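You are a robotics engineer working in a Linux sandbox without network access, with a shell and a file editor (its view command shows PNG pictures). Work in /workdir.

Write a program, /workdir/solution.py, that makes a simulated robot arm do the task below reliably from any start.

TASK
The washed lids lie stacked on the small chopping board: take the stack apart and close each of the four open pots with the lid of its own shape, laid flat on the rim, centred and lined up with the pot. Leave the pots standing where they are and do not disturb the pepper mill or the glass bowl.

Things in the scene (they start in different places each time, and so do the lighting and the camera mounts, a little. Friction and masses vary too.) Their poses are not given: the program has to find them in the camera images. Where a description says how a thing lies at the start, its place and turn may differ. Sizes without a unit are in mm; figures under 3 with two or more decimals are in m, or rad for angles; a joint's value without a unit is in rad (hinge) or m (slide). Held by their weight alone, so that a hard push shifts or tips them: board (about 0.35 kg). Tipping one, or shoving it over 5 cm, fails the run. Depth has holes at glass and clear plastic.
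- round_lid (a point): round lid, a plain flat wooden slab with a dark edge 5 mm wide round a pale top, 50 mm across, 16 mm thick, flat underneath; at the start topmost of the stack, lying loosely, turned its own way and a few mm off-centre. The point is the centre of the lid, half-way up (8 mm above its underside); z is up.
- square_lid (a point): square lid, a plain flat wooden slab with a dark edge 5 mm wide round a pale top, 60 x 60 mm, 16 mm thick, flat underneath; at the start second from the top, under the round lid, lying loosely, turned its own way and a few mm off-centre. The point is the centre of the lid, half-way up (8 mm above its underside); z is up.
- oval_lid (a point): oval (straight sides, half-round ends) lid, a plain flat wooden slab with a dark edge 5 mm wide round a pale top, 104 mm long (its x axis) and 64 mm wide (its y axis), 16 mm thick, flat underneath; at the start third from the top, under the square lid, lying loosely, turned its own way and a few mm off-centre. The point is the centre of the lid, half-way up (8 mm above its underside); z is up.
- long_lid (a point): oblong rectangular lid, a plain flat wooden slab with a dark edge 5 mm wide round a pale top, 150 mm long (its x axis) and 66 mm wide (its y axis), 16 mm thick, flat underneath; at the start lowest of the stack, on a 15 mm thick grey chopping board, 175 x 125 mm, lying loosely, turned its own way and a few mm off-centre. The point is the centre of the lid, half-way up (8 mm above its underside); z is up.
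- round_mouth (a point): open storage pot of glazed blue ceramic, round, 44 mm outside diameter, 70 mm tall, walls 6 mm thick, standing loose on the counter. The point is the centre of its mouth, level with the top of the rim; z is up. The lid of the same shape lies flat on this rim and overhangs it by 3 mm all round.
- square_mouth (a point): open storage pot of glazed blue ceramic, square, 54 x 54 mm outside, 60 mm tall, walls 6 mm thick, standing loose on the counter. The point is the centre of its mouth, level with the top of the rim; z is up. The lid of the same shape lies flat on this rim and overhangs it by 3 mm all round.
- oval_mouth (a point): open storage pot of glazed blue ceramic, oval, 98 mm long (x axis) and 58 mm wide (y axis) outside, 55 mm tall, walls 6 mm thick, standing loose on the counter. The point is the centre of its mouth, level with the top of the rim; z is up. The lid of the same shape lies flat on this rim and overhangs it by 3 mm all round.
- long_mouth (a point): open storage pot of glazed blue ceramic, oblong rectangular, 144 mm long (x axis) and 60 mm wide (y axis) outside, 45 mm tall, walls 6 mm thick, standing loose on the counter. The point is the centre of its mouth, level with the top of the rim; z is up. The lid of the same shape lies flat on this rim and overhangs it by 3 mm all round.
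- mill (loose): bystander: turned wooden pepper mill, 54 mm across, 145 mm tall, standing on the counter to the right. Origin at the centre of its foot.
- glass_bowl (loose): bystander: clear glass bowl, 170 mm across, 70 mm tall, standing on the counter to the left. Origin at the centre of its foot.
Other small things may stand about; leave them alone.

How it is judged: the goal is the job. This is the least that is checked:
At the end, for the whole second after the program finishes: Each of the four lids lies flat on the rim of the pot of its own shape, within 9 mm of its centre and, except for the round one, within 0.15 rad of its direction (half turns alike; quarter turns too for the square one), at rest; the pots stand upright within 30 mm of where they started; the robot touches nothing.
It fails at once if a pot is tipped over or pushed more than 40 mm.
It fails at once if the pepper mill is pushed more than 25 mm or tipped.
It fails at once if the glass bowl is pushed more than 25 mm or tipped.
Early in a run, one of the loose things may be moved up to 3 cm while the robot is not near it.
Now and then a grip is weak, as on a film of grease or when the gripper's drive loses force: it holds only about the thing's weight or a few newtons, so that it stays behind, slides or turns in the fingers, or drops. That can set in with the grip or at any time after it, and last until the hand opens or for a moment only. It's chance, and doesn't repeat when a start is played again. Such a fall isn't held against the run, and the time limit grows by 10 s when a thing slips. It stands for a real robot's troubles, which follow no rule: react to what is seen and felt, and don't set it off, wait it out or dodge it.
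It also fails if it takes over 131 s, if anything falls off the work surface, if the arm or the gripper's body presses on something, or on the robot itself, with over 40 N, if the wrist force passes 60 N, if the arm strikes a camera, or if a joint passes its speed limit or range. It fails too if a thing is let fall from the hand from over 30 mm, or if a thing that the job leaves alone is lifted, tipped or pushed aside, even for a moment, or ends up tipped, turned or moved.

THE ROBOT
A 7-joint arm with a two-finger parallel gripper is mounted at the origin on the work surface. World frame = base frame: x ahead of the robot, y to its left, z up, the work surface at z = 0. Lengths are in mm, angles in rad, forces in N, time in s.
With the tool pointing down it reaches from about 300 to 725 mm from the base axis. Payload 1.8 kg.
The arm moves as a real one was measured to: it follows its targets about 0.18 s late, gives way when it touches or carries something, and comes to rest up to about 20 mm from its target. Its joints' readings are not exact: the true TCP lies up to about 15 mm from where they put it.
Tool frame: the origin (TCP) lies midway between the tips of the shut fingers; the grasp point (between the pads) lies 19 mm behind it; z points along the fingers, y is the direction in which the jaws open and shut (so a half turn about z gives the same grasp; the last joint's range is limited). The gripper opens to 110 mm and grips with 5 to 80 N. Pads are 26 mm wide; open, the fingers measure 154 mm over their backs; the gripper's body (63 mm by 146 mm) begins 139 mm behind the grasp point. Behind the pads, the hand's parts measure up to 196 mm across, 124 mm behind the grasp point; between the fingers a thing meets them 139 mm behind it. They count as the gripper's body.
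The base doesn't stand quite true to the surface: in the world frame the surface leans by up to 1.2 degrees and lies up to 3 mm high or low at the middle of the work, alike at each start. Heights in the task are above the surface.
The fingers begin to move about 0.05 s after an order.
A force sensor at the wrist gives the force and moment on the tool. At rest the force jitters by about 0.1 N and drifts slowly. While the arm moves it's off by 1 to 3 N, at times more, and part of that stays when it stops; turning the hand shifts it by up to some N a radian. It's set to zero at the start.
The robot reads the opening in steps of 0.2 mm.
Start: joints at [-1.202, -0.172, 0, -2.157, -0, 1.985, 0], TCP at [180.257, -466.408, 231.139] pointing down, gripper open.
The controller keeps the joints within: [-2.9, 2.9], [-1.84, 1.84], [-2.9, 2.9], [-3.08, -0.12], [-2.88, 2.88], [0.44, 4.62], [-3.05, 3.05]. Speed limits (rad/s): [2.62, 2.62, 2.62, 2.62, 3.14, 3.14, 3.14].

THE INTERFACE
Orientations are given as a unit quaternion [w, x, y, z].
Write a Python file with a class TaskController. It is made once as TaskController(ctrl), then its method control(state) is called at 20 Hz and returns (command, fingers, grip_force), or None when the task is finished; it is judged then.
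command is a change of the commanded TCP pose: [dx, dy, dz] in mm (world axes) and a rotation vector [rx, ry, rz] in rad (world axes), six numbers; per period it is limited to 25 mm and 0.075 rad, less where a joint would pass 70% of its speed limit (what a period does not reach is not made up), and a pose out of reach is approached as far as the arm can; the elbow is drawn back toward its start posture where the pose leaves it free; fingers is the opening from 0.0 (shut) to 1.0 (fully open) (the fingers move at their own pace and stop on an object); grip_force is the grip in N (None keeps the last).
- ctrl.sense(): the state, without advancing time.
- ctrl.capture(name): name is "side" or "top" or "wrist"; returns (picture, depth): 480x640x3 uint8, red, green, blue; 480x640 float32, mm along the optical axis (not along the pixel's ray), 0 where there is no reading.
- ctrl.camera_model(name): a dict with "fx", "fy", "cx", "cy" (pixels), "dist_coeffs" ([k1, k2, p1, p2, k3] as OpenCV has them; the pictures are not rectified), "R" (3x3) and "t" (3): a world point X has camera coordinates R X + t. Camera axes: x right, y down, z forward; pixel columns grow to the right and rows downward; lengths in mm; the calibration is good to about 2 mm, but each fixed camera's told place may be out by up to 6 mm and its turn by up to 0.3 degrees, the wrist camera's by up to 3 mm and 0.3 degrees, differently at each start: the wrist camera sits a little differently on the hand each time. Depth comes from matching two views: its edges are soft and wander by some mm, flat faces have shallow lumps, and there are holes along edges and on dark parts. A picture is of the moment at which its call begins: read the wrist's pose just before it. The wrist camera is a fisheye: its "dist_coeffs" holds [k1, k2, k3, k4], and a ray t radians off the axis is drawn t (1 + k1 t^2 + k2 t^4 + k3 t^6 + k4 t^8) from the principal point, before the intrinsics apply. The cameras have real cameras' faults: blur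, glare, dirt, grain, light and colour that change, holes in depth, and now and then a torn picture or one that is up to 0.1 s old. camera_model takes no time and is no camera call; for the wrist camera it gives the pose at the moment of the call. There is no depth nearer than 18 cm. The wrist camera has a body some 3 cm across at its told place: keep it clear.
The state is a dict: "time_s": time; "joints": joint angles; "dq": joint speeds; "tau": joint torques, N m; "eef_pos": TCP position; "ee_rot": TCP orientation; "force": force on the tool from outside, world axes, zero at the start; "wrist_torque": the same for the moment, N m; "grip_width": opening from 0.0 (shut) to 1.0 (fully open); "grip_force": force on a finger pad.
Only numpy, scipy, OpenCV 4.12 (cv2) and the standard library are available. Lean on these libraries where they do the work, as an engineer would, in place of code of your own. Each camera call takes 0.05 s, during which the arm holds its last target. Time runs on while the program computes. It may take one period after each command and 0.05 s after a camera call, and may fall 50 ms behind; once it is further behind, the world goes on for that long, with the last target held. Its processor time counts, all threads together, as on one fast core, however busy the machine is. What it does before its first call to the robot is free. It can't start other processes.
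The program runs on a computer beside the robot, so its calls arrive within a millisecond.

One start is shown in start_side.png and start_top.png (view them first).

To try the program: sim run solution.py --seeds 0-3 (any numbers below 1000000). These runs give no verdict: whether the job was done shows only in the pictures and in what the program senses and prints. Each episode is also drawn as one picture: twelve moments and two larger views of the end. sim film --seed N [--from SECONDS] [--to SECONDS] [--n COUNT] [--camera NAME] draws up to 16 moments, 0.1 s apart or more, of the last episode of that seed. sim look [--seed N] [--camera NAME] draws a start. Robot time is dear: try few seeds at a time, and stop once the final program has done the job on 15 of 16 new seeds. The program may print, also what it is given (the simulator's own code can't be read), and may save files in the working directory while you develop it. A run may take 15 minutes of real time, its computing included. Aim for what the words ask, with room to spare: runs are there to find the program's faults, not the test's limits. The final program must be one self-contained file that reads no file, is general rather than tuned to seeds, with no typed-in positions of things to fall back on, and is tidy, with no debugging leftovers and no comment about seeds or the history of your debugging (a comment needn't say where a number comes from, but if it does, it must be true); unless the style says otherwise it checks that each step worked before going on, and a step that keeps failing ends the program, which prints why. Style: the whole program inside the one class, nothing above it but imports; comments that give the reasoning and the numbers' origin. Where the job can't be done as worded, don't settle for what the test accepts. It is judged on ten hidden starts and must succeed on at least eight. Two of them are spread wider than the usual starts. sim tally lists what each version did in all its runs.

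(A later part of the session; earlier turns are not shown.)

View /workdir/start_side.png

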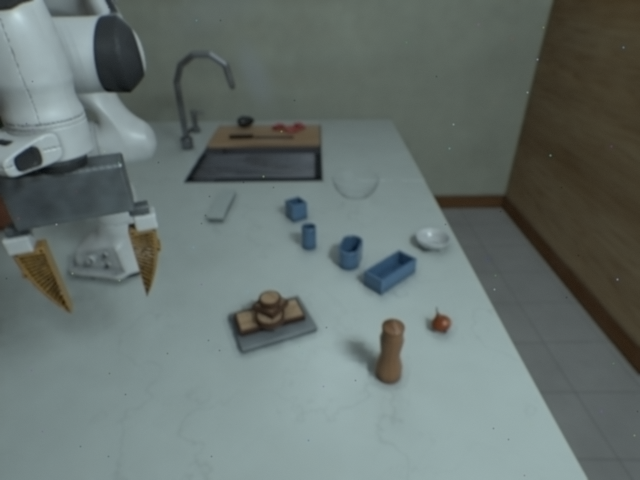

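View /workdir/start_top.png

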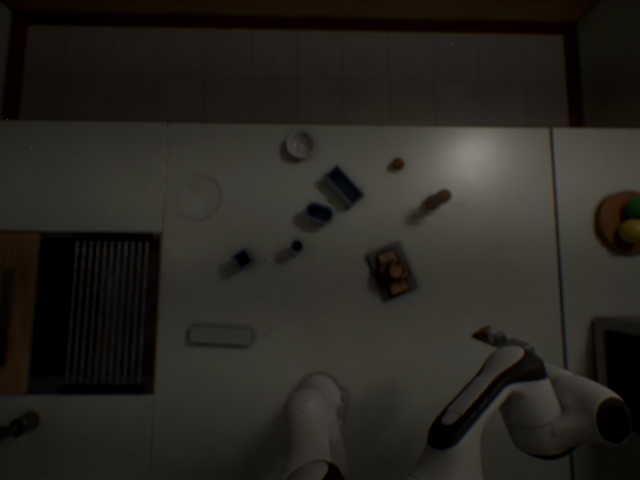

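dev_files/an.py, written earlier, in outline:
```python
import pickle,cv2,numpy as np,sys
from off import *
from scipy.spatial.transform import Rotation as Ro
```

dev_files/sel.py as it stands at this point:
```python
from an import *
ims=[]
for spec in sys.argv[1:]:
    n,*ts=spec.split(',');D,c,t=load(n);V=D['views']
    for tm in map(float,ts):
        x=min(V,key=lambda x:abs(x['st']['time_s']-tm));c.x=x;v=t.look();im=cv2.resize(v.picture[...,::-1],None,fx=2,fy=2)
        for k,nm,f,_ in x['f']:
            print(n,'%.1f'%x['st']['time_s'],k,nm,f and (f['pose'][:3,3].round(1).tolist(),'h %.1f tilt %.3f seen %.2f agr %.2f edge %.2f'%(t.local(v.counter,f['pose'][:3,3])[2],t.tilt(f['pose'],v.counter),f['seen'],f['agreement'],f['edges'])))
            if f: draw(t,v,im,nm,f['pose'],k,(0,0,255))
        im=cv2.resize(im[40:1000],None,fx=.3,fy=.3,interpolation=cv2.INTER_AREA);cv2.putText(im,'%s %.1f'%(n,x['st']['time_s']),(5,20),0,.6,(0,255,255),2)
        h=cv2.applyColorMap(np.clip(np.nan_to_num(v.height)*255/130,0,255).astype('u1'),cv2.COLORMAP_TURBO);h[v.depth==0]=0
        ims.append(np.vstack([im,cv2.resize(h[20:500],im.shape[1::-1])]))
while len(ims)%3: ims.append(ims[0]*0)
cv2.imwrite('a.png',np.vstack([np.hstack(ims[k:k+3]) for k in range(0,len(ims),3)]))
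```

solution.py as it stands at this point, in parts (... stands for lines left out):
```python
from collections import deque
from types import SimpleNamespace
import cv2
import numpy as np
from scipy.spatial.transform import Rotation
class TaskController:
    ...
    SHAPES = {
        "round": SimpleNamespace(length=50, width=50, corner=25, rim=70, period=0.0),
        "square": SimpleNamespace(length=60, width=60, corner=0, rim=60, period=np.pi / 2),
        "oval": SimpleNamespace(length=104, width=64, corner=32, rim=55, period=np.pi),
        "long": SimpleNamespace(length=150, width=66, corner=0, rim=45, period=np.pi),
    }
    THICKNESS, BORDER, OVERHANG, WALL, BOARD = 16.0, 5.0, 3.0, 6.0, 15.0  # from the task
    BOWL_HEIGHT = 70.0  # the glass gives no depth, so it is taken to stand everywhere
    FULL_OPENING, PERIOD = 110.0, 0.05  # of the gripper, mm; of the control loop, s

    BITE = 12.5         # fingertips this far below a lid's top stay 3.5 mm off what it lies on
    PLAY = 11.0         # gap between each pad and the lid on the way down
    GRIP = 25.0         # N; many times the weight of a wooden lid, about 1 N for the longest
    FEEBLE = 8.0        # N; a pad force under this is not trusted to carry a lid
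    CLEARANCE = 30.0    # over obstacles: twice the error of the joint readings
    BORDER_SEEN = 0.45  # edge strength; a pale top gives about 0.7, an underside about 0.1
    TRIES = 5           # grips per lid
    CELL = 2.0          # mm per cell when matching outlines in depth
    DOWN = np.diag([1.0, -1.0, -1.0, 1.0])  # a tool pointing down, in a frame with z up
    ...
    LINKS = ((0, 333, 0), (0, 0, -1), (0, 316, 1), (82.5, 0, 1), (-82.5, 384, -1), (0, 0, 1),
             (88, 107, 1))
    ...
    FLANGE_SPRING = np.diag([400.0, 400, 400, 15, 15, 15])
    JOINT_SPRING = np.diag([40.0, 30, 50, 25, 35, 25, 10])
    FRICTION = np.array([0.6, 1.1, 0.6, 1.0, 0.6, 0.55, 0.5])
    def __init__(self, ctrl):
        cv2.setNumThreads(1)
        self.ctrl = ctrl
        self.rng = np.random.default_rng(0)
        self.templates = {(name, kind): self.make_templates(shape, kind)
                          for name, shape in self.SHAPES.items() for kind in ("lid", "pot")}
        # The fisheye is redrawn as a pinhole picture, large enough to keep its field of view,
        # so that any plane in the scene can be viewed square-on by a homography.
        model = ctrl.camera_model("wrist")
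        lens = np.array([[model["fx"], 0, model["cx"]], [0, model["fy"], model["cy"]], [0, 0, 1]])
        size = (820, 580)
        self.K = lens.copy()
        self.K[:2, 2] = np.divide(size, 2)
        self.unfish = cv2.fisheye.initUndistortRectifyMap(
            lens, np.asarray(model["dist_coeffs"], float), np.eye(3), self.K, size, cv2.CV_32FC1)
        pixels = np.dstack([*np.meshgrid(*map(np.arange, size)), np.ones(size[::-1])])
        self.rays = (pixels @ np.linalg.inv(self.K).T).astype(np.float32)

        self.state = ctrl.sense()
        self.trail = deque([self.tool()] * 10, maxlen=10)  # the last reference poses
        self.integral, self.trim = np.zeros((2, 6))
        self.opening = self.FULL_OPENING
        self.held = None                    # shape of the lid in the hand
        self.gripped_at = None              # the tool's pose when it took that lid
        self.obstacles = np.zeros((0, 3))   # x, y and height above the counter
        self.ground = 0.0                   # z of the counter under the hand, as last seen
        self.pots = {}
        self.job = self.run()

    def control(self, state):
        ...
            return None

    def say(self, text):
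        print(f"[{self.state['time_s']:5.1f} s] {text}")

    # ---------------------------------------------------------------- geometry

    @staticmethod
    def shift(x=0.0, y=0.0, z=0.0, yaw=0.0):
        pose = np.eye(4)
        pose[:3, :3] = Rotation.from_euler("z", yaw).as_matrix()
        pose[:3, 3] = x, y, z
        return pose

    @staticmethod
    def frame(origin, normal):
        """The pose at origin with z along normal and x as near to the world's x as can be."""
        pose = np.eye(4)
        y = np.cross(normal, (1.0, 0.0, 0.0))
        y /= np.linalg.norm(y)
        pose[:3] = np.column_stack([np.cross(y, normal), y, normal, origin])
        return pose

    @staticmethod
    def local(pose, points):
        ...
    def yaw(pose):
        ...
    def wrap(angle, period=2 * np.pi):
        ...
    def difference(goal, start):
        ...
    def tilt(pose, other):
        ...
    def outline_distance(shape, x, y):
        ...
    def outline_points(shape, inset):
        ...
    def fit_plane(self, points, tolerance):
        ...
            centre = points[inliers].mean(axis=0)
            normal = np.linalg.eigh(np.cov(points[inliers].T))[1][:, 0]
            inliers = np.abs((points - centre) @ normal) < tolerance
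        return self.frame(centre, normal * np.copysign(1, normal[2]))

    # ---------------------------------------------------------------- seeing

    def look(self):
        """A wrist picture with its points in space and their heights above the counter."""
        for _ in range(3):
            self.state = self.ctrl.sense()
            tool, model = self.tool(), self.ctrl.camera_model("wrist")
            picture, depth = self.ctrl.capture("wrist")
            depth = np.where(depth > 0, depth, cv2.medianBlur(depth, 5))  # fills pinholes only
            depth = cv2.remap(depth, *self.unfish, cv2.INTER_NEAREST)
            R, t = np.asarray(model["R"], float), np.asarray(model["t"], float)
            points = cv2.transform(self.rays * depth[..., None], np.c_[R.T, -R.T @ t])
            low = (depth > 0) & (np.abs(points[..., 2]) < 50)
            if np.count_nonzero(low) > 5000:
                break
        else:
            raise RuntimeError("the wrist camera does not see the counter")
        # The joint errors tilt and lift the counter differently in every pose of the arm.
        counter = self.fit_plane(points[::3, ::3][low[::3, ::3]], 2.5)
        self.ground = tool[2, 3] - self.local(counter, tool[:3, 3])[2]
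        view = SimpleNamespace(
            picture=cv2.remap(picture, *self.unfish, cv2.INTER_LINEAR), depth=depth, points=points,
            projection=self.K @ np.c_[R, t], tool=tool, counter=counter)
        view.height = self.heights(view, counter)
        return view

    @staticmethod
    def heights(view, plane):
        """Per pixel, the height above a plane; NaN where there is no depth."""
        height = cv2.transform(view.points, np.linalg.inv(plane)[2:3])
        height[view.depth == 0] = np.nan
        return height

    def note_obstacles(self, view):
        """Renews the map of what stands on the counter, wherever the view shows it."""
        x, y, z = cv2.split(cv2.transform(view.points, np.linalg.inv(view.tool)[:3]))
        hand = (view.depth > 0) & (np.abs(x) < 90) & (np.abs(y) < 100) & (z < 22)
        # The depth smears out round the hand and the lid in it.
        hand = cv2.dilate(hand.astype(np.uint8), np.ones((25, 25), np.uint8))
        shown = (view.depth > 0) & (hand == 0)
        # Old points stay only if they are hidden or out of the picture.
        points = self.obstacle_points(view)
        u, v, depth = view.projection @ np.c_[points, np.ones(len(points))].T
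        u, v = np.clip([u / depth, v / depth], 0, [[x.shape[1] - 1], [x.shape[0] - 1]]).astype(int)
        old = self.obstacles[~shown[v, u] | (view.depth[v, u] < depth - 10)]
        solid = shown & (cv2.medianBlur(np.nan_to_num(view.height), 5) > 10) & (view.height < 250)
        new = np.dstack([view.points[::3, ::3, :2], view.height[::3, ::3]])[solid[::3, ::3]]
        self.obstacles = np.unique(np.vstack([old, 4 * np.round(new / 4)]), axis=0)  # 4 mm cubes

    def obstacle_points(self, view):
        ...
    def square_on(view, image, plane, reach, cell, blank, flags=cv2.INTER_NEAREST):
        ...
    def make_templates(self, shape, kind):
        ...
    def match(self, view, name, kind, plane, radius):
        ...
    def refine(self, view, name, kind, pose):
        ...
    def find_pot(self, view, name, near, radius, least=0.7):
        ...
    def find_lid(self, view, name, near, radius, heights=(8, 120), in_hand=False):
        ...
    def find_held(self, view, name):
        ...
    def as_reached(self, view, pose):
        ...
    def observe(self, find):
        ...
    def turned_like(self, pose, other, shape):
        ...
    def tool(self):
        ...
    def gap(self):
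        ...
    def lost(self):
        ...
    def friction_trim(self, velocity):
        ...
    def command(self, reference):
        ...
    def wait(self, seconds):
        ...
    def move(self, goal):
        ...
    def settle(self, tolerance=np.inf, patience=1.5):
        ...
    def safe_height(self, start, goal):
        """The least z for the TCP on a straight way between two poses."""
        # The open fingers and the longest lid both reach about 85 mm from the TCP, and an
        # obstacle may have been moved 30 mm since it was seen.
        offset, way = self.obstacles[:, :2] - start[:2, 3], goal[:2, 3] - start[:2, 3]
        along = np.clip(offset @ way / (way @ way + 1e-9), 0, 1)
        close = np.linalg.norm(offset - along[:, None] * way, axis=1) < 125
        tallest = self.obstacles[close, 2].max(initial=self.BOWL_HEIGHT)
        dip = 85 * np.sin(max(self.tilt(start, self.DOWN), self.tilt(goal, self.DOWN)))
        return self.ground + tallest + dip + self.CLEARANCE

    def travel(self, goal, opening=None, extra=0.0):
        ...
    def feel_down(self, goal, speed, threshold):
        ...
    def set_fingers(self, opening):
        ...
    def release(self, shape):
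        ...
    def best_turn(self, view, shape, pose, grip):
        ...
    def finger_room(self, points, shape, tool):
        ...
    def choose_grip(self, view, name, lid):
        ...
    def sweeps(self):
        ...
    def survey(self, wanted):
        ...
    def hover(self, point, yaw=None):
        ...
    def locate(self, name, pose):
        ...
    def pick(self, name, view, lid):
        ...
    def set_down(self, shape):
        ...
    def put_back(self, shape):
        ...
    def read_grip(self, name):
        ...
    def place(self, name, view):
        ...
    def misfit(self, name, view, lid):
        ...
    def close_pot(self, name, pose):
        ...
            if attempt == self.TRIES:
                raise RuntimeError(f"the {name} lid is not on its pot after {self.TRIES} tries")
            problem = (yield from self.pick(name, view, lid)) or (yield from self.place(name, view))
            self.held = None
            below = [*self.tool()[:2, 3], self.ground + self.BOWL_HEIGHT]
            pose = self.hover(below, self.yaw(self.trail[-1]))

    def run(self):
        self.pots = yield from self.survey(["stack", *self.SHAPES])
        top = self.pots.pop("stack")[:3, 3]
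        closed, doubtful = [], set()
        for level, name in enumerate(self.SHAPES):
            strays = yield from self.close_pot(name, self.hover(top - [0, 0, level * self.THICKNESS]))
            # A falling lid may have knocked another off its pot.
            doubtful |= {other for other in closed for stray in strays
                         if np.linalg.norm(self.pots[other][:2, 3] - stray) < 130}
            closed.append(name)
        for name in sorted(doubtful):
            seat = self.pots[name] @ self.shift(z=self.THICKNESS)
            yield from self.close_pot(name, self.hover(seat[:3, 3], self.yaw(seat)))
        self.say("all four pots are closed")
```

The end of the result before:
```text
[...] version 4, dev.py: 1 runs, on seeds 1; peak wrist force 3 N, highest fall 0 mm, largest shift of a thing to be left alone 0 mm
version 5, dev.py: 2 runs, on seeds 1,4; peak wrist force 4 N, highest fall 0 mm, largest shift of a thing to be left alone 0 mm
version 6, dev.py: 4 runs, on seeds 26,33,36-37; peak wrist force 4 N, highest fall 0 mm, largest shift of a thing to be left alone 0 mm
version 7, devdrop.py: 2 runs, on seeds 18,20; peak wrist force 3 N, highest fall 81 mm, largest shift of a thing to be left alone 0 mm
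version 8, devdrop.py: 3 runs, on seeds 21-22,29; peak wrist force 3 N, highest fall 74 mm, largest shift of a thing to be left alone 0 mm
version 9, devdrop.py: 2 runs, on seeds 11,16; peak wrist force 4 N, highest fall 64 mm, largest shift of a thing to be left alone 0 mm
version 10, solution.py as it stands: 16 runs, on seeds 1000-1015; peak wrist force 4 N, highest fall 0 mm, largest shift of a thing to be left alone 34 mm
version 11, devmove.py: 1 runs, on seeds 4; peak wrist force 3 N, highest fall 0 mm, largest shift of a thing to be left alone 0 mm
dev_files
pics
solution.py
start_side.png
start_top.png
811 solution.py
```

```bash
cd /workdir; python3 -c "
import cv2,numpy as np,glob
I=[]
for k in range(1000,1016):
    f=cv2.imread(glob.glob('pics/film_*_%d.png'%k)[-1])
    a=cv2.cvtColor(f[20:225,50:280],6).astype('f4');b=cv2.cvtColor(f[470:675,950:1180],6).astype('f4')
    a*=140/np.median(a);b*=140/np.median(b)
    i=cv2.resize(np.clip(np.dstack([a,a,b]),0,255).astype('u1'),None,fx=1.8,fy=1.8,interpolation=cv2.INTER_CUBIC);cv2.putText(i,str(k),(3,360),0,.6,(0,0,255),2);I.append(i)
cv2.imwrite('dev_files/a.png',np.vstack([np.hstack(I[k:k+4]) for k in range(0,16,4)]))"; sim tally --help
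```

View /workdir/dev_files/a.png

```text
usage: sim tally [-h] [program]

positional arguments:
  program

options:
  -h, --help  show this help message and exit
```

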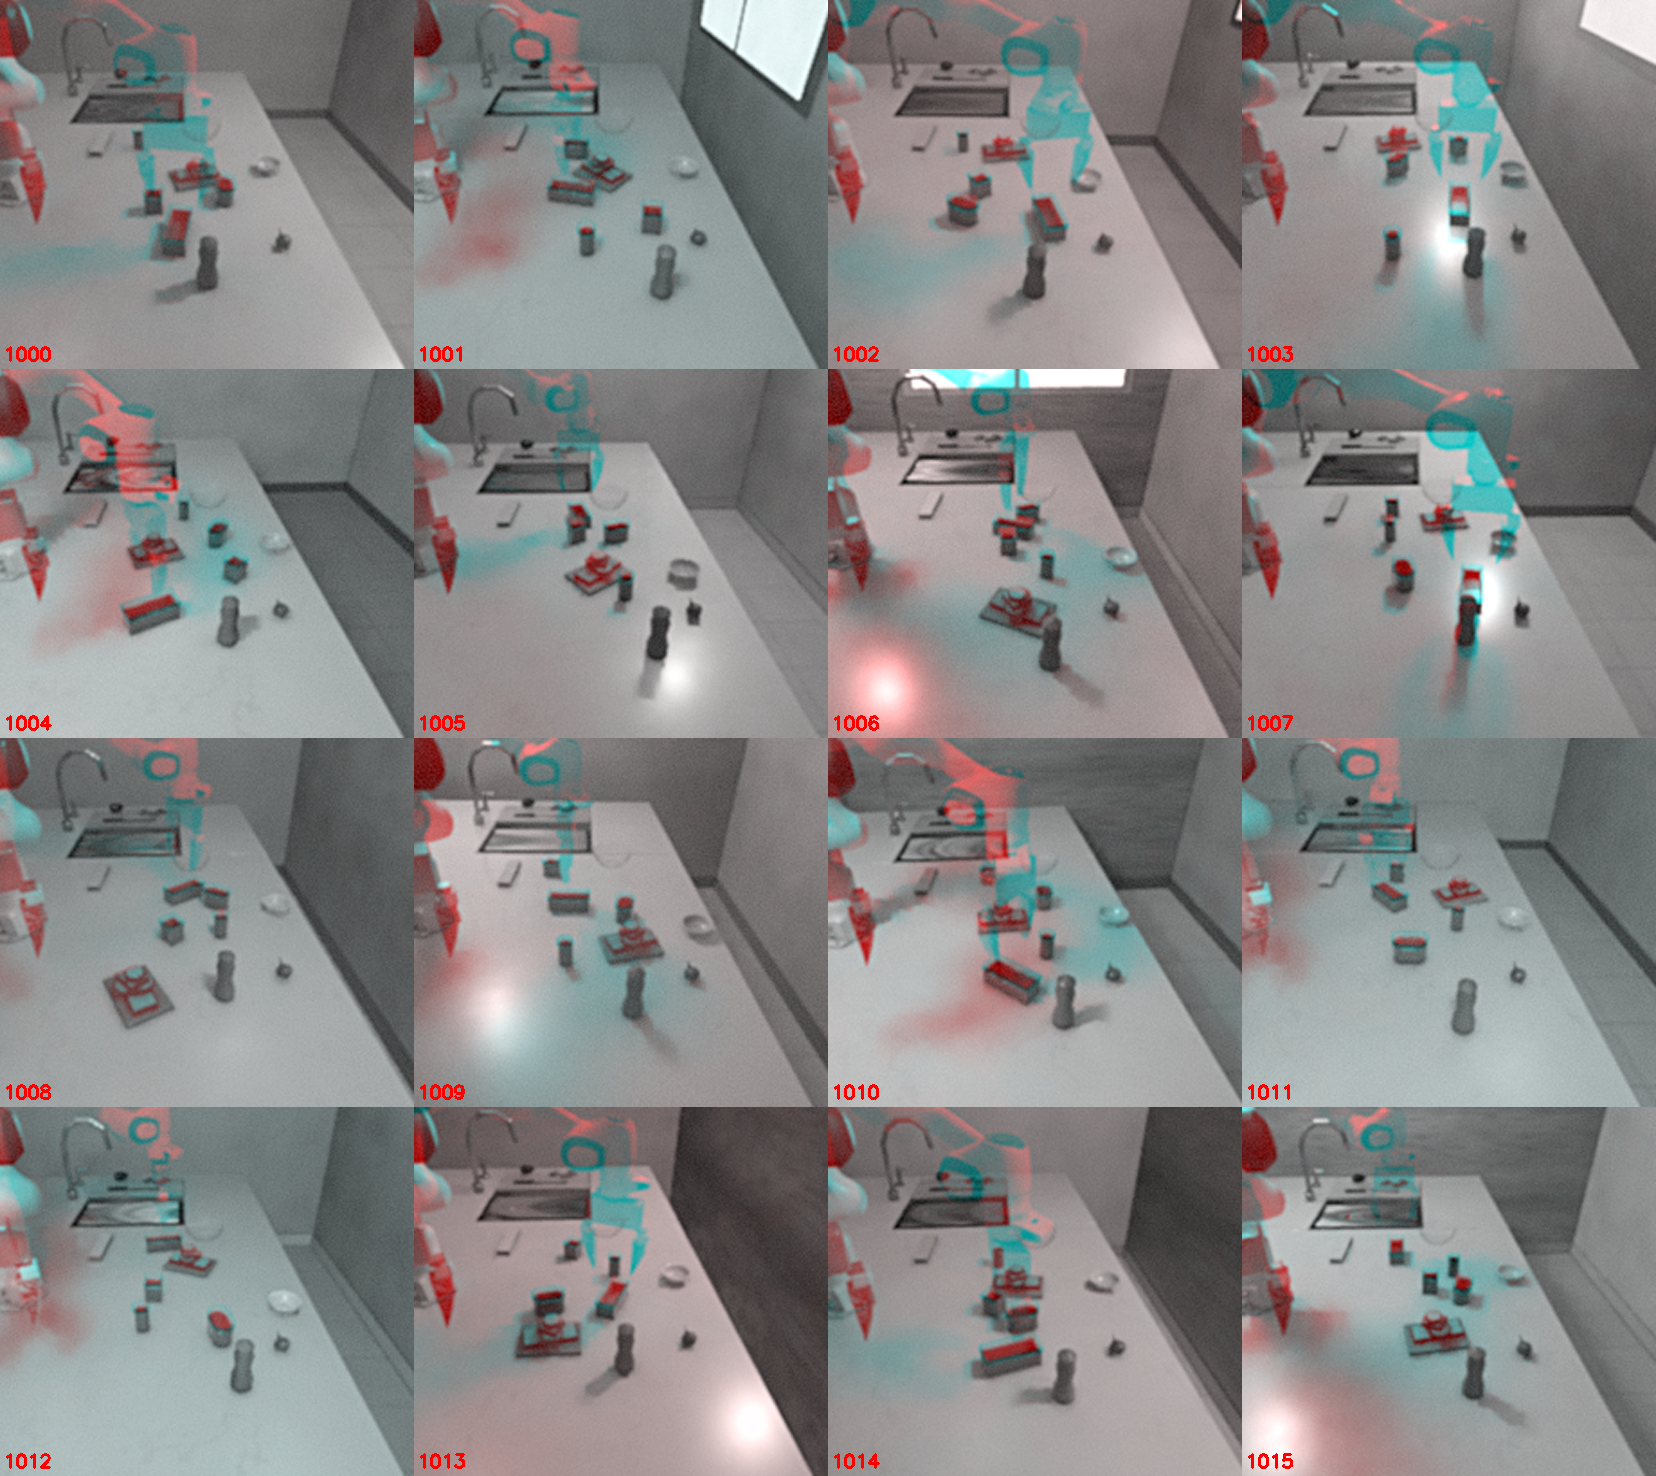

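```bash
cd /workdir; sim film --seed 1007 --from 0 --to 15 --n 16 --camera top; sim tally solution.py; cp $(ls -t pics/* | head -1) dev_files/b.png
```

View /workdir/dev_files/b.png

View /workdir/pics/film_25_1007.png

```text
picture: /workdir/pics/part_0_1007.png
version 1, p0.py: 1 runs, on seeds 0; peak wrist force 3 N, highest fall 0 mm, largest shift of a thing to be left alone 0 mm
version 2, dev.py: 1 runs, on seeds 0; peak wrist force 8 N, highest fall 0 mm, largest shift of a thing to be left alone 1 mm
version 3, dev.py: 1 runs, on seeds 1; peak wrist force 13 N, highest fall 0 mm, largest shift of a thing to be left alone 0 mm
version 4, dev.py: 1 runs, on seeds 1; peak wrist force 3 N, highest fall 0 mm, largest shift of a thing to be left alone 0 mm
version 5, dev.py: 2 runs, on seeds 1,4; peak wrist force 4 N, highest fall 0 mm, largest shift of a thing to be left alone 0 mm
version 6, dev.py: 4 runs, on seeds 26,33,36-37; peak wrist force 4 N, highest fall 0 mm, largest shift of a thing to be left alone 0 mm
version 7, devdrop.py: 2 runs, on seeds 18,20; peak wrist force 3 N, highest fall 81 mm, largest shift of a thing to be left alone 0 mm
version 8, devdrop.py: 3 runs, on seeds 21-22,29; peak wrist force 3 N, highest fall 74 mm, largest shift of a thing to be left alone 0 mm
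version 9, devdrop.py: 2 runs, on seeds 11,16; peak wrist force 4 N, highest fall 64 mm, largest shift of a thing to be left alone 0 mm
version 10, solution.py as it stands: 16 runs, on seeds 1000-1015; peak wrist force 4 N, highest fall 0 mm, largest shift of a thing to be left alone 34 mm
version 11, devmove.py: 1 runs, on seeds 4; peak wrist force 3 N, highest fall 0 mm, largest shift of a thing to be left alone 0 mm
```

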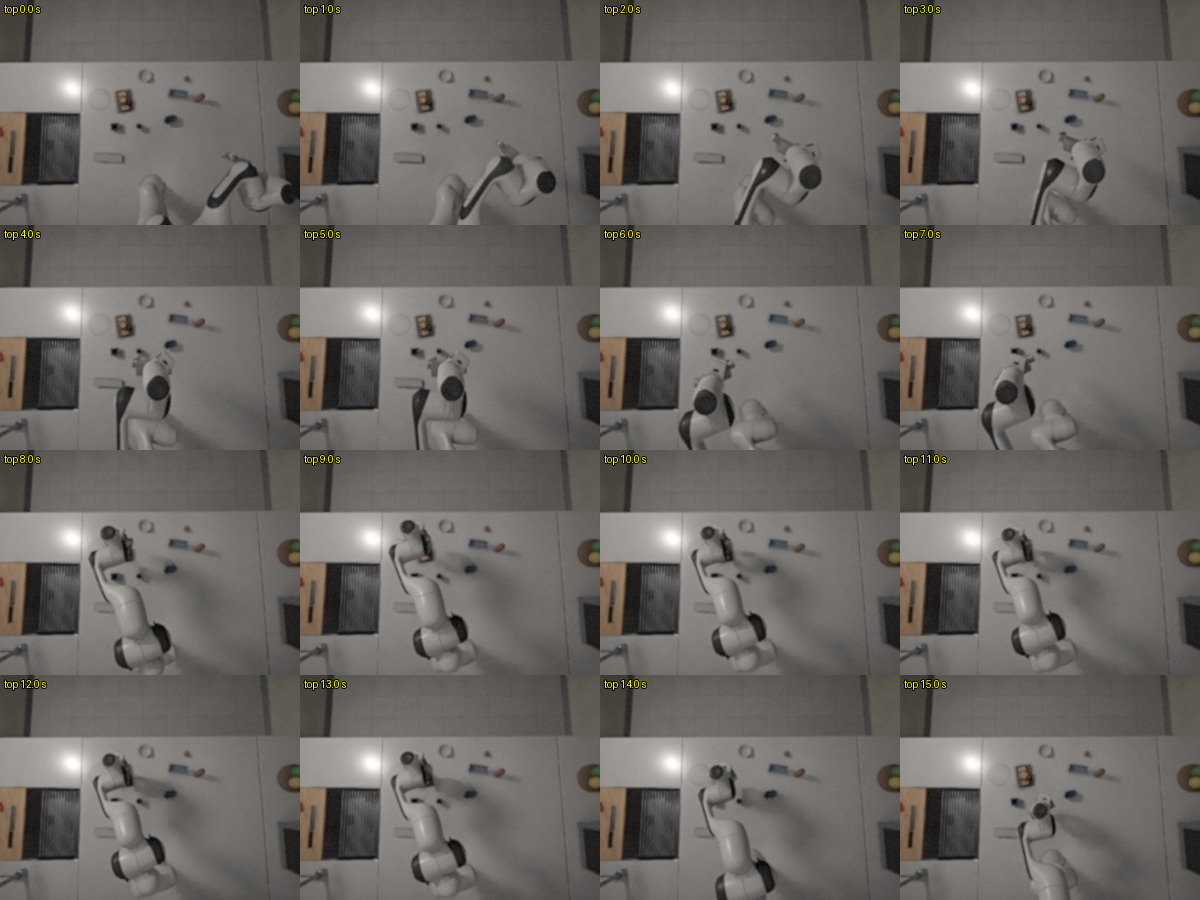

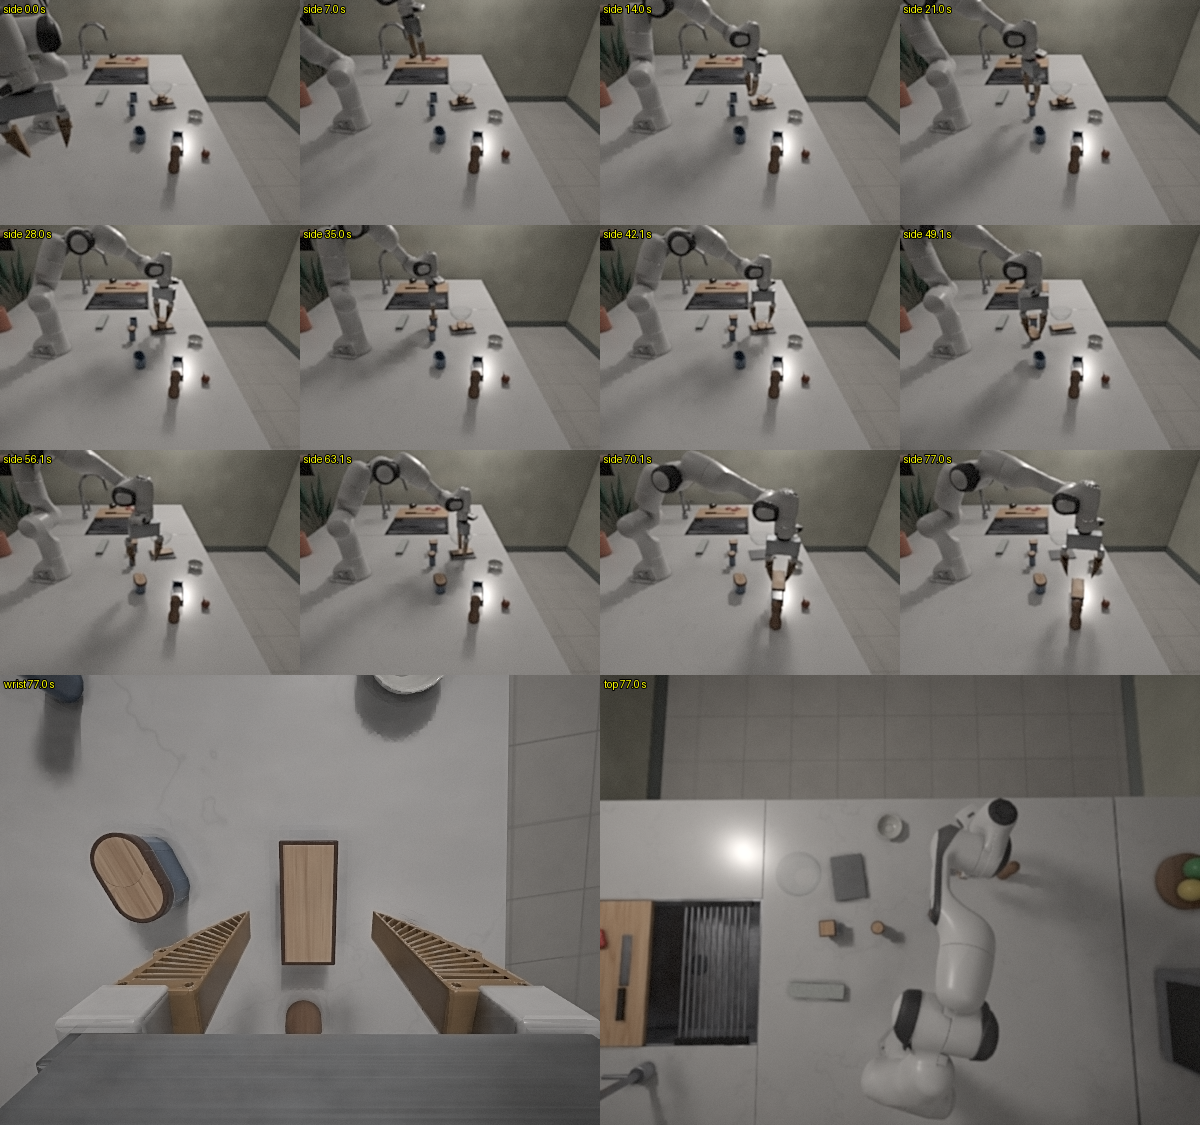

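```bash
cd /workdir; sim film --seed 1007 --from 66.5 --to 72.5 --n 16 --camera side; cp $(ls -t pics/* | head -1) dev_files/b.png; mkdir -p d; cat solution.py dev_files/hook.py > dev.py; sim run dev.py --seeds 1007
```

View /workdir/dev_files/b.png

```text
picture: /workdir/pics/part_1_1007.png
seed 1007: ran (82.81 s, 3.26 s of it while the program computed)
  peaks (forces smoothed over 0.04 s; joint_speed as a share of its limit): {'wrist_N': 3.13, 'joint_speed': 0.46}
  printed:
    [ 20.8 s] round lid: on its pot, 0.8 mm off centre, turned 0.000, +0.8 mm high, leaning 0.00
    [ 35.9 s] square lid: on its pot, 1.1 mm off centre, turned 0.000, +0.5 mm high, leaning 0.00
    [ 46.2 s] oval lid: it stayed behind
    [ 61.6 s] oval lid: on its pot, 1.5 mm off centre, turned 0.000, +0.6 mm high, leaning 0.00
    [ 81.3 s] long lid: on its pot, 0.8 mm off centre, turned 0.000, +0.6 mm high, leaning 0.00
    [ 81.3 s] all four pots are closed
    log 9786 -[-0.6, 0.6, -1.5] T[0.3, -0.2, -5.7] room 426 F25 | -[-0.4, -0.1, -1.6] T[0.3, -0.4, -5.7] room 106 F25 | -[0.3, -0.6, -1.6] -[0.3, -0.5, -1.5] T[0.4, -0.2, -6.8] room 206 F25 | -[-0.0, -0.7, -1.4] T[0.1, 0.6, -4.8] room 115 F25 |
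seed 1007 drawn, picture: /workdir/pics/film_35_1007.png
1 run
```

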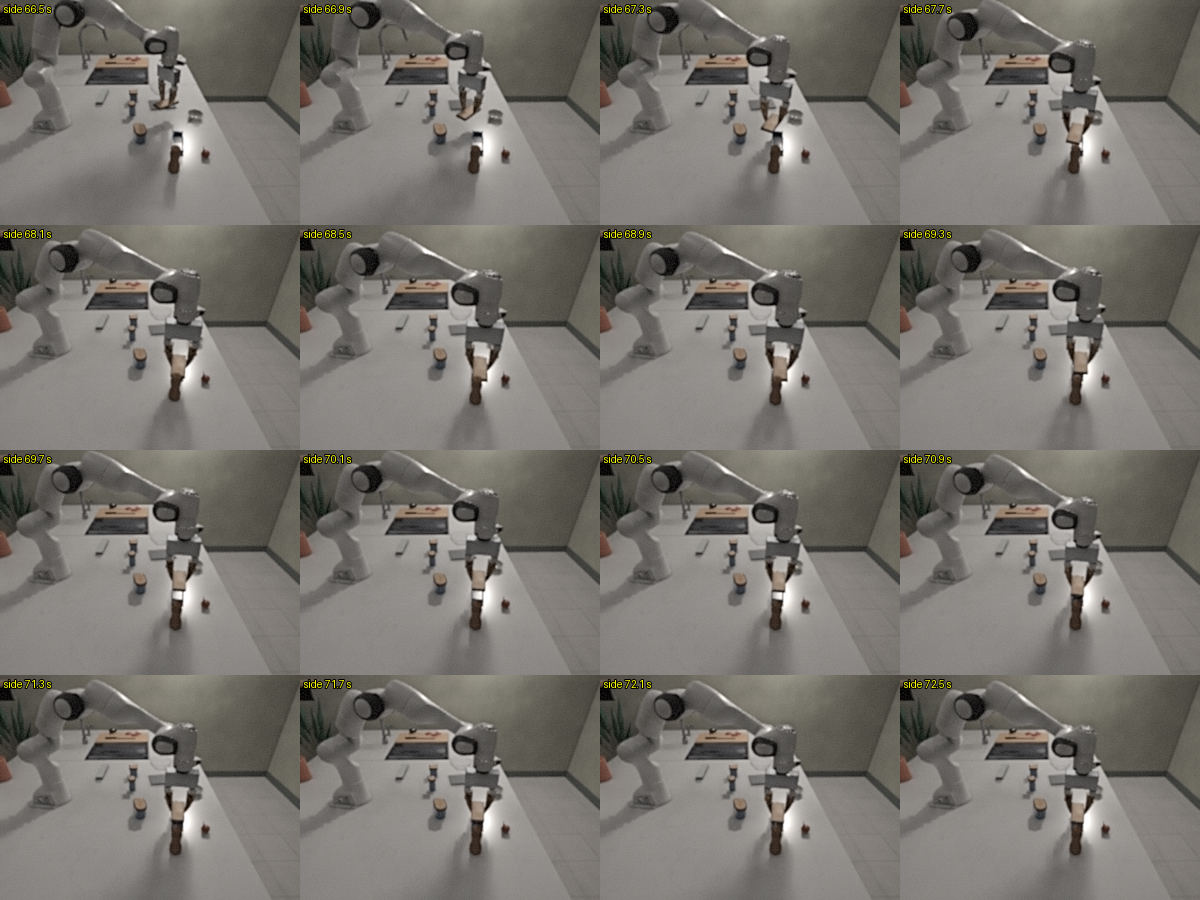

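```bash
cd /workdir; sim tally | tail -1; cp dev_files/{an,off,sel}.py .; ln -sf dev_files/x x 2>/dev/null; rm -f x; cat > ob.py <<'E'
from an import *
D,c,t=load(sys.argv[1])
for i,x in enumerate(D['views']):
    c.x=x;v=t.look();T0=x['st']['time_s'];ph=[l[3] for l in D['log'] if l[0]['time_s']<=T0+.11][-1]
    if 'pick' in ph or 'read_grip' in ph: continue
    t.note_obstacles(v);o=t.obstacles;m=o[(o[:,1]<-300)&(o[:,0]>560)&(o[:,0]<680)&(o[:,2]>60)]
    print(i,round(T0,1),ph[-30:],v.tool[:3,3].round(),len(m),len(m) and (m[:,2].max(),m.mean(0).round()))
E
python3 ob.py 9786; python3 sel.py 9786,2.1,4.3,6.3,57,61.5,75 >/dev/null
```

View /workdir/a.png

```text
version 12, dev.py: 1 runs, on seeds 1007; peak wrist force 3 N, highest fall 0 mm, largest shift of a thing to be left alone 34 mm
0 2.1 survey/travel/move [ 351. -190.  349.] 38 (np.float64(92.0), array([ 621., -370.,   75.]))
1 4.4 survey/travel/move [397.  -0. 350.] 324 (np.float64(144.0), array([ 638., -365.,  111.]))
2 6.4 close_pot/locate/travel/move [349. 191. 350.] 324 (np.float64(144.0), array([ 638., -365.,  111.]))
7 12.6 close_pot/place/travel/move [637. 205.  90.] 324 (np.float64(144.0), array([ 638., -365.,  111.]))
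8 12.7 close_pot/place/travel/move [636. 204.  94.] 324 (np.float64(144.0), array([ 638., -365.,  111.]))
9 15.2 close_pot/place/move [386.  53. 115.] 324 (np.float64(144.0), array([ 638., -365.,  111.]))
10 15.3 close_pot/place/move [386.  53. 115.] 324 (np.float64(144.0), array([ 638., -365.,  111.]))
11 16.5 close_pot/place/move [440.  87. 112.] 0 0
12 16.6 close_pot/place/move [439.  87. 112.] 0 0
13 20.7 close_pot/locate/travel/move [440.  92. 129.] 0 0
14 20.8 close_pot/locate/travel/move [440.  92. 129.] 0 0
15 22.5 close_pot/locate/observe/wait [643. 203. 127.] 0 0
19 27.4 close_pot/place/travel/move [640. 204.  74.] 0 0
20 27.5 close_pot/place/travel/move [640. 204.  77.] 0 0
21 30.1 close_pot/place/move [373. 256. 106.] 0 0
22 30.2 close_pot/place/move [373. 257. 106.] 0 0
23 31.4 close_pot/place/move [441. 278. 102.] 0 0
24 31.5 close_pot/place/move [441. 278. 102.] 0 0
25 35.8 close_pot/locate/observe/wait [443. 274. 128.] 0 0
26 35.9 close_pot/locate/travel/move [443. 274. 128.] 0 0
27 37.6 close_pot/locate/observe/wait [643. 202. 111.] 0 0
31 45.9 close_pot/locate/observe/wait [638. 205. 131.] 0 0
35 51.0 close_pot/place/travel/move [636. 206.  57.] 0 0
36 51.1 close_pot/place/travel/move [636. 205.  61.] 0 0
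37 55.7 close_pot/place/move [455. -52. 122.] 0 0
38 55.8 close_pot/place/move [455. -52. 122.] 0 0
39 57.1 close_pot/place/move [ 485. -150.  121.] 0 0
40 57.2 close_pot/place/move [ 485. -149.  121.] 0 0
41 61.4 close_pot/locate/observe/wait [ 490. -148.  132.] 0 0
42 61.6 close_pot/locate/travel/move [ 489. -149.  132.] 0 0
43 63.9 close_pot/locate/observe/wait [639. 199. 104.] 0 0
47 70.4 close_pot/place/travel/move [640. 208.  41.] 0 0
48 70.5 close_pot/place/travel/move [641. 208.  45.] 0 0
49 74.6 close_pot/place/move [ 670. -305.  103.] 0 0
50 74.7 close_pot/place/move [ 670. -305.  103.] 0 0
51 76.0 close_pot/place/move [ 679. -211.  104.] 0 0
52 76.1 close_pot/place/move [ 679. -211.  104.] 0 0
53 81.1 close_pot/locate/observe/wait [ 678. -217.  135.] 0 0
54 81.3  [ 678. -217.  135.] 0 0
```

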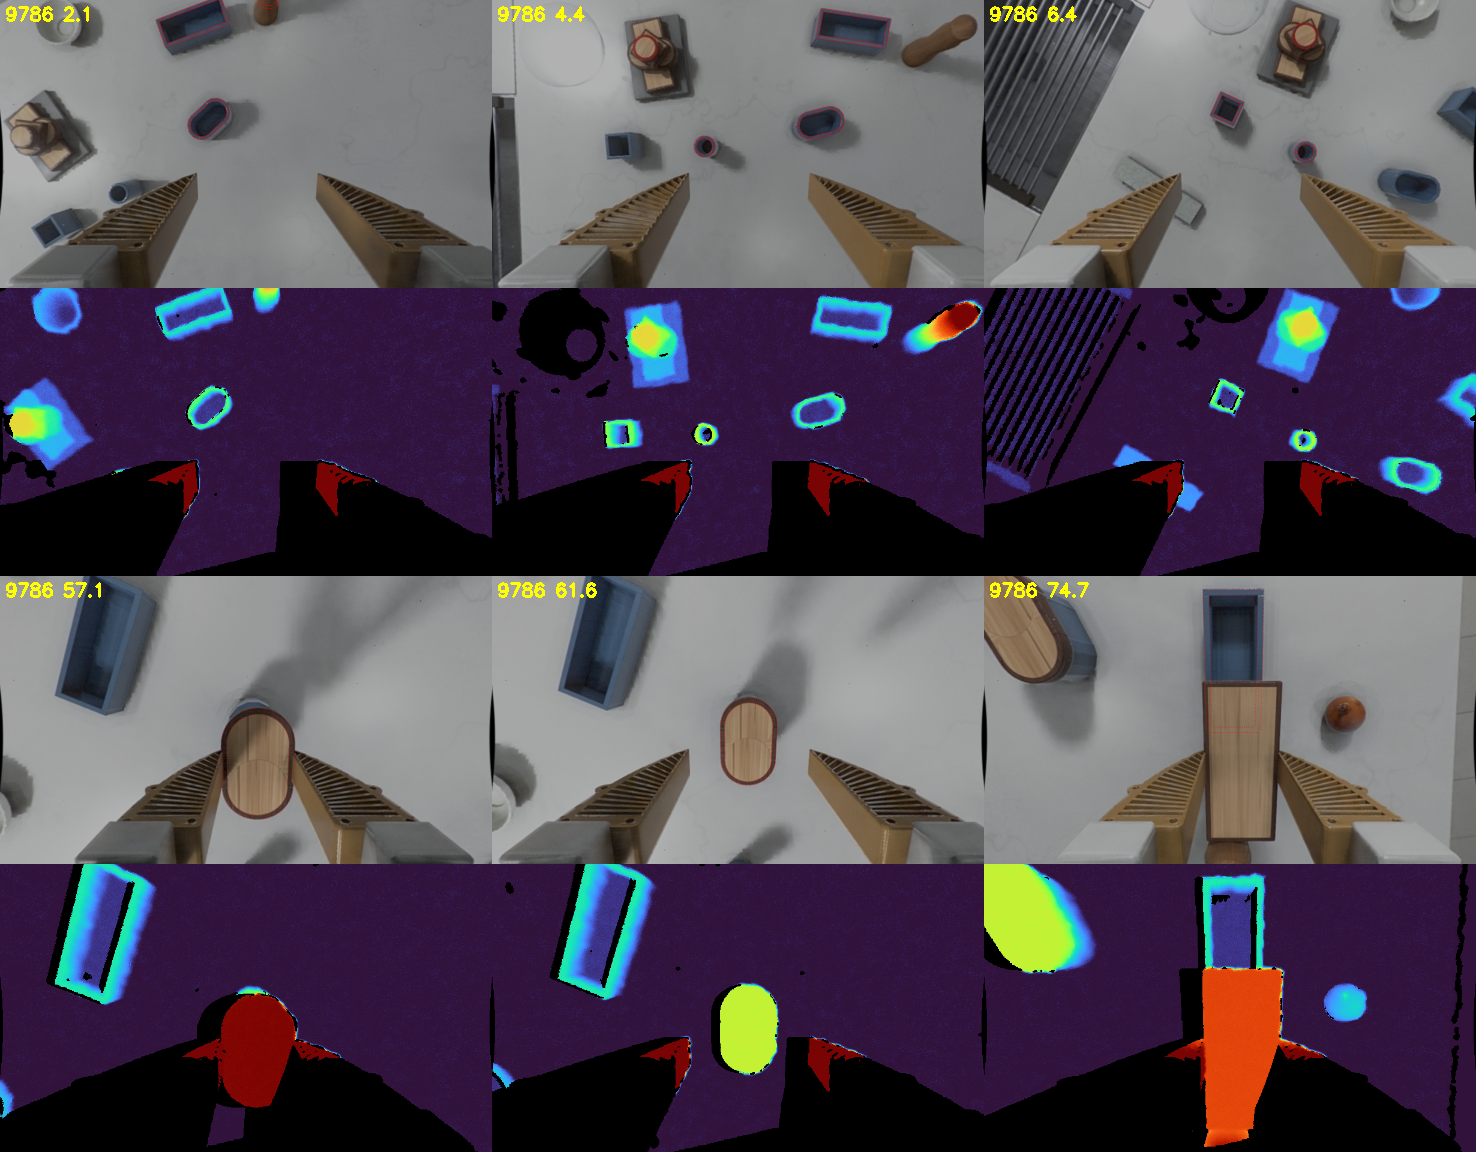

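```bash
cd /workdir; python3 - <<'E'
s=open('solution.py').read()
def rep(a,b):
    global s
    assert s.count(a)==1,a;s=s.replace(a,b)
rep('''        u, v = np.clip([u / depth, v / depth], 0, [[x.shape[1] - 1], [x.shape[0] - 1]]).astype(int)
        old = self.obstacles[~shown[v, u] | (view.depth[v, u] < depth - 10)]
''','''        u, v = np.array([u, v]) / np.maximum(depth, 1)
        gone = (depth > 1) & (u >= 0) & (u < x.shape[1]) & (v >= 0) & (v < x.shape[0])
        pixels = v[gone].astype(int), u[gone].astype(int)
        gone[gone] = shown[pixels] & (view.depth[pixels] > depth[gone] - 10)
''')
rep('''        self.obstacles = np.unique(np.vstack([old, 4 * np.round(new / 4)]), axis=0)  # 4 mm cubes
''','''        points = np.vstack([self.obstacles[~gone], new, self.tall])
        self.obstacles = np.unique(4 * np.round(points / 4), axis=0)  # one per 4 mm cube
''')
rep('''    def note_obstacles(self, view):
''','''    def note_tall_things(self):
        """Puts what is taller than a closed pot on the map for good, as seen from overhead.

        The wrist camera sees only part of the counter at a time, and may miss the mill's top.
        """
        model = self.ctrl.camera_model("top")
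        pixels = np.dstack(np.meshgrid(np.arange(640.0), np.arange(480.0))).reshape(-1, 1, 2)
        rays = cv2.undistortPoints(pixels, self.lens(model), np.asarray(model["dist_coeffs"], float))
        rays = cv2.convertPointsToHomogeneous(rays)[:, 0]
        for _ in range(3):
            depth = cv2.medianBlur(self.ctrl.capture("top")[1], 3).reshape(-1, 1)
            points = (rays * depth - model["t"]) @ np.asarray(model["R"])
            # Nearer the base stands only the arm itself, at its start.
            points = points[(points[:, 0] > 300) & (np.hypot(points[:, 0], points[:, 1]) < 900)]
            self.tall = points[(points[:, 2] > 105) & (points[:, 2] < 220)]
            if np.count_nonzero(self.tall[:, 2] > self.MILL_HEIGHT - 20) > 20:
                self.obstacles = self.tall
                return
        self.say("the pepper mill is not to be seen: keeping above its height everywhere")
        self.unseen_height = self.MILL_HEIGHT

    def note_obstacles(self, view):
''')
rep('''        lens = np.array([[model["fx"], 0, model["cx"]], [0, model["fy"], model["cy"]], [0, 0, 1]])
''','''        lens = self.lens(model)
''')
rep('''    def look(self):
''','''    @staticmethod
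    def lens(model):
        return np.array([[model["fx"], 0, model["cx"]], [0, model["fy"], model["cy"]], [0, 0, 1]])

    def look(self):
''')
rep("    BOWL_HEIGHT = 70.0  # the glass gives no depth, so it is taken to stand everywhere\n","    BOWL_HEIGHT, MILL_HEIGHT = 70.0, 145.0  # from the task\n")
rep('''        self.ground = 0.0  ''','''        self.tall = np.zeros((0, 3))        # those of them that are never taken off the map
        # The glass bowl gives no depth, so something of its height is taken to stand everywhere.
        self.unseen_height = self.BOWL_HEIGHT
        self.ground = 0.0  ''')
rep("max(initial=self.BOWL_HEIGHT)","max(initial=self.unseen_height)")
rep('''85 mm from the TCP, and an
        # obstacle may have been moved 30 mm since it was seen.''','''85 mm from the TCP, an obstacle
        # may have been moved 30 mm since it was seen, and the map may be out by 20 mm.''')
rep("axis=1) < 125","axis=1) < 135")
rep('''    def run(self):
''','''    def run(self):
        self.note_tall_things()
''')
open('solution.py','w').write(s)
E
python3 ob.py 9786 | awk 'NR%6==2'; cat > t.py <<'E'

class TaskController(TaskController):
    def run(s):
        s.note_tall_things();T=s.tall;print(len(T),(T[:,2]>125).sum(),T.min(0).round(),T.max(0).round());yield from s.wait(.05)
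E
cat solution.py t.py > devtop.py; sim run devtop.py --seeds 2,3,4,6,8,19,26,1007 | grep -v -E "peaks|printed|drawn"
```

```text
1 4.4 survey/travel/move [397.  -0. 350.] 324 (np.float64(144.0), array([ 638., -365.,  111.]))
11 16.5 close_pot/place/move [440.  87. 112.] 324 (np.float64(144.0), array([ 638., -365.,  111.]))
20 27.5 close_pot/place/travel/move [640. 204.  77.] 324 (np.float64(144.0), array([ 638., -365.,  111.]))
26 35.9 close_pot/locate/travel/move [443. 274. 128.] 324 (np.float64(144.0), array([ 638., -365.,  111.]))
38 55.8 close_pot/place/move [455. -52. 122.] 324 (np.float64(144.0), array([ 638., -365.,  111.]))
47 70.4 close_pot/place/travel/move [640. 208.  41.] 324 (np.float64(144.0), array([ 638., -365.,  111.]))
53 81.1 close_pot/locate/observe/wait [ 678. -217.  135.] 312 (np.float64(144.0), array([ 638., -366.,  113.]))
seed 2: ran (1.46 s, 0.06 s of it while the program computed)
    160 99 [ 670. -455.  105.] [ 717. -402.  148.]
seed 3: ran (1.46 s, 0.06 s of it while the program computed)
    139 94 [ 608. -401.  105.] [ 652. -366.  140.]
seed 4: ran (1.4 s)
    144 86 [ 580. -411.  105.] [ 622. -362.  138.]
seed 6: ran (1.4 s)
    139 106 [ 681. -388.  106.] [ 718. -347.  141.]
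seed 8: ran (1.4 s)
    156 109 [ 589. -423.  107.] [ 629. -372.  144.]
seed 19: ran (1.46 s, 0.06 s of it while the program computed)
    159 64 [ 620. -432.  105.] [ 666. -384.  131.]
seed 26: ran (1.45 s, 0.05 s of it while the program computed)
    153 100 [ 642. -465.  107.] [ 682. -417.  143.]
seed 1007: ran (1.4 s)
    164 117 [ 613. -375.  106.] [ 662. -334.  142.]
8 run
```

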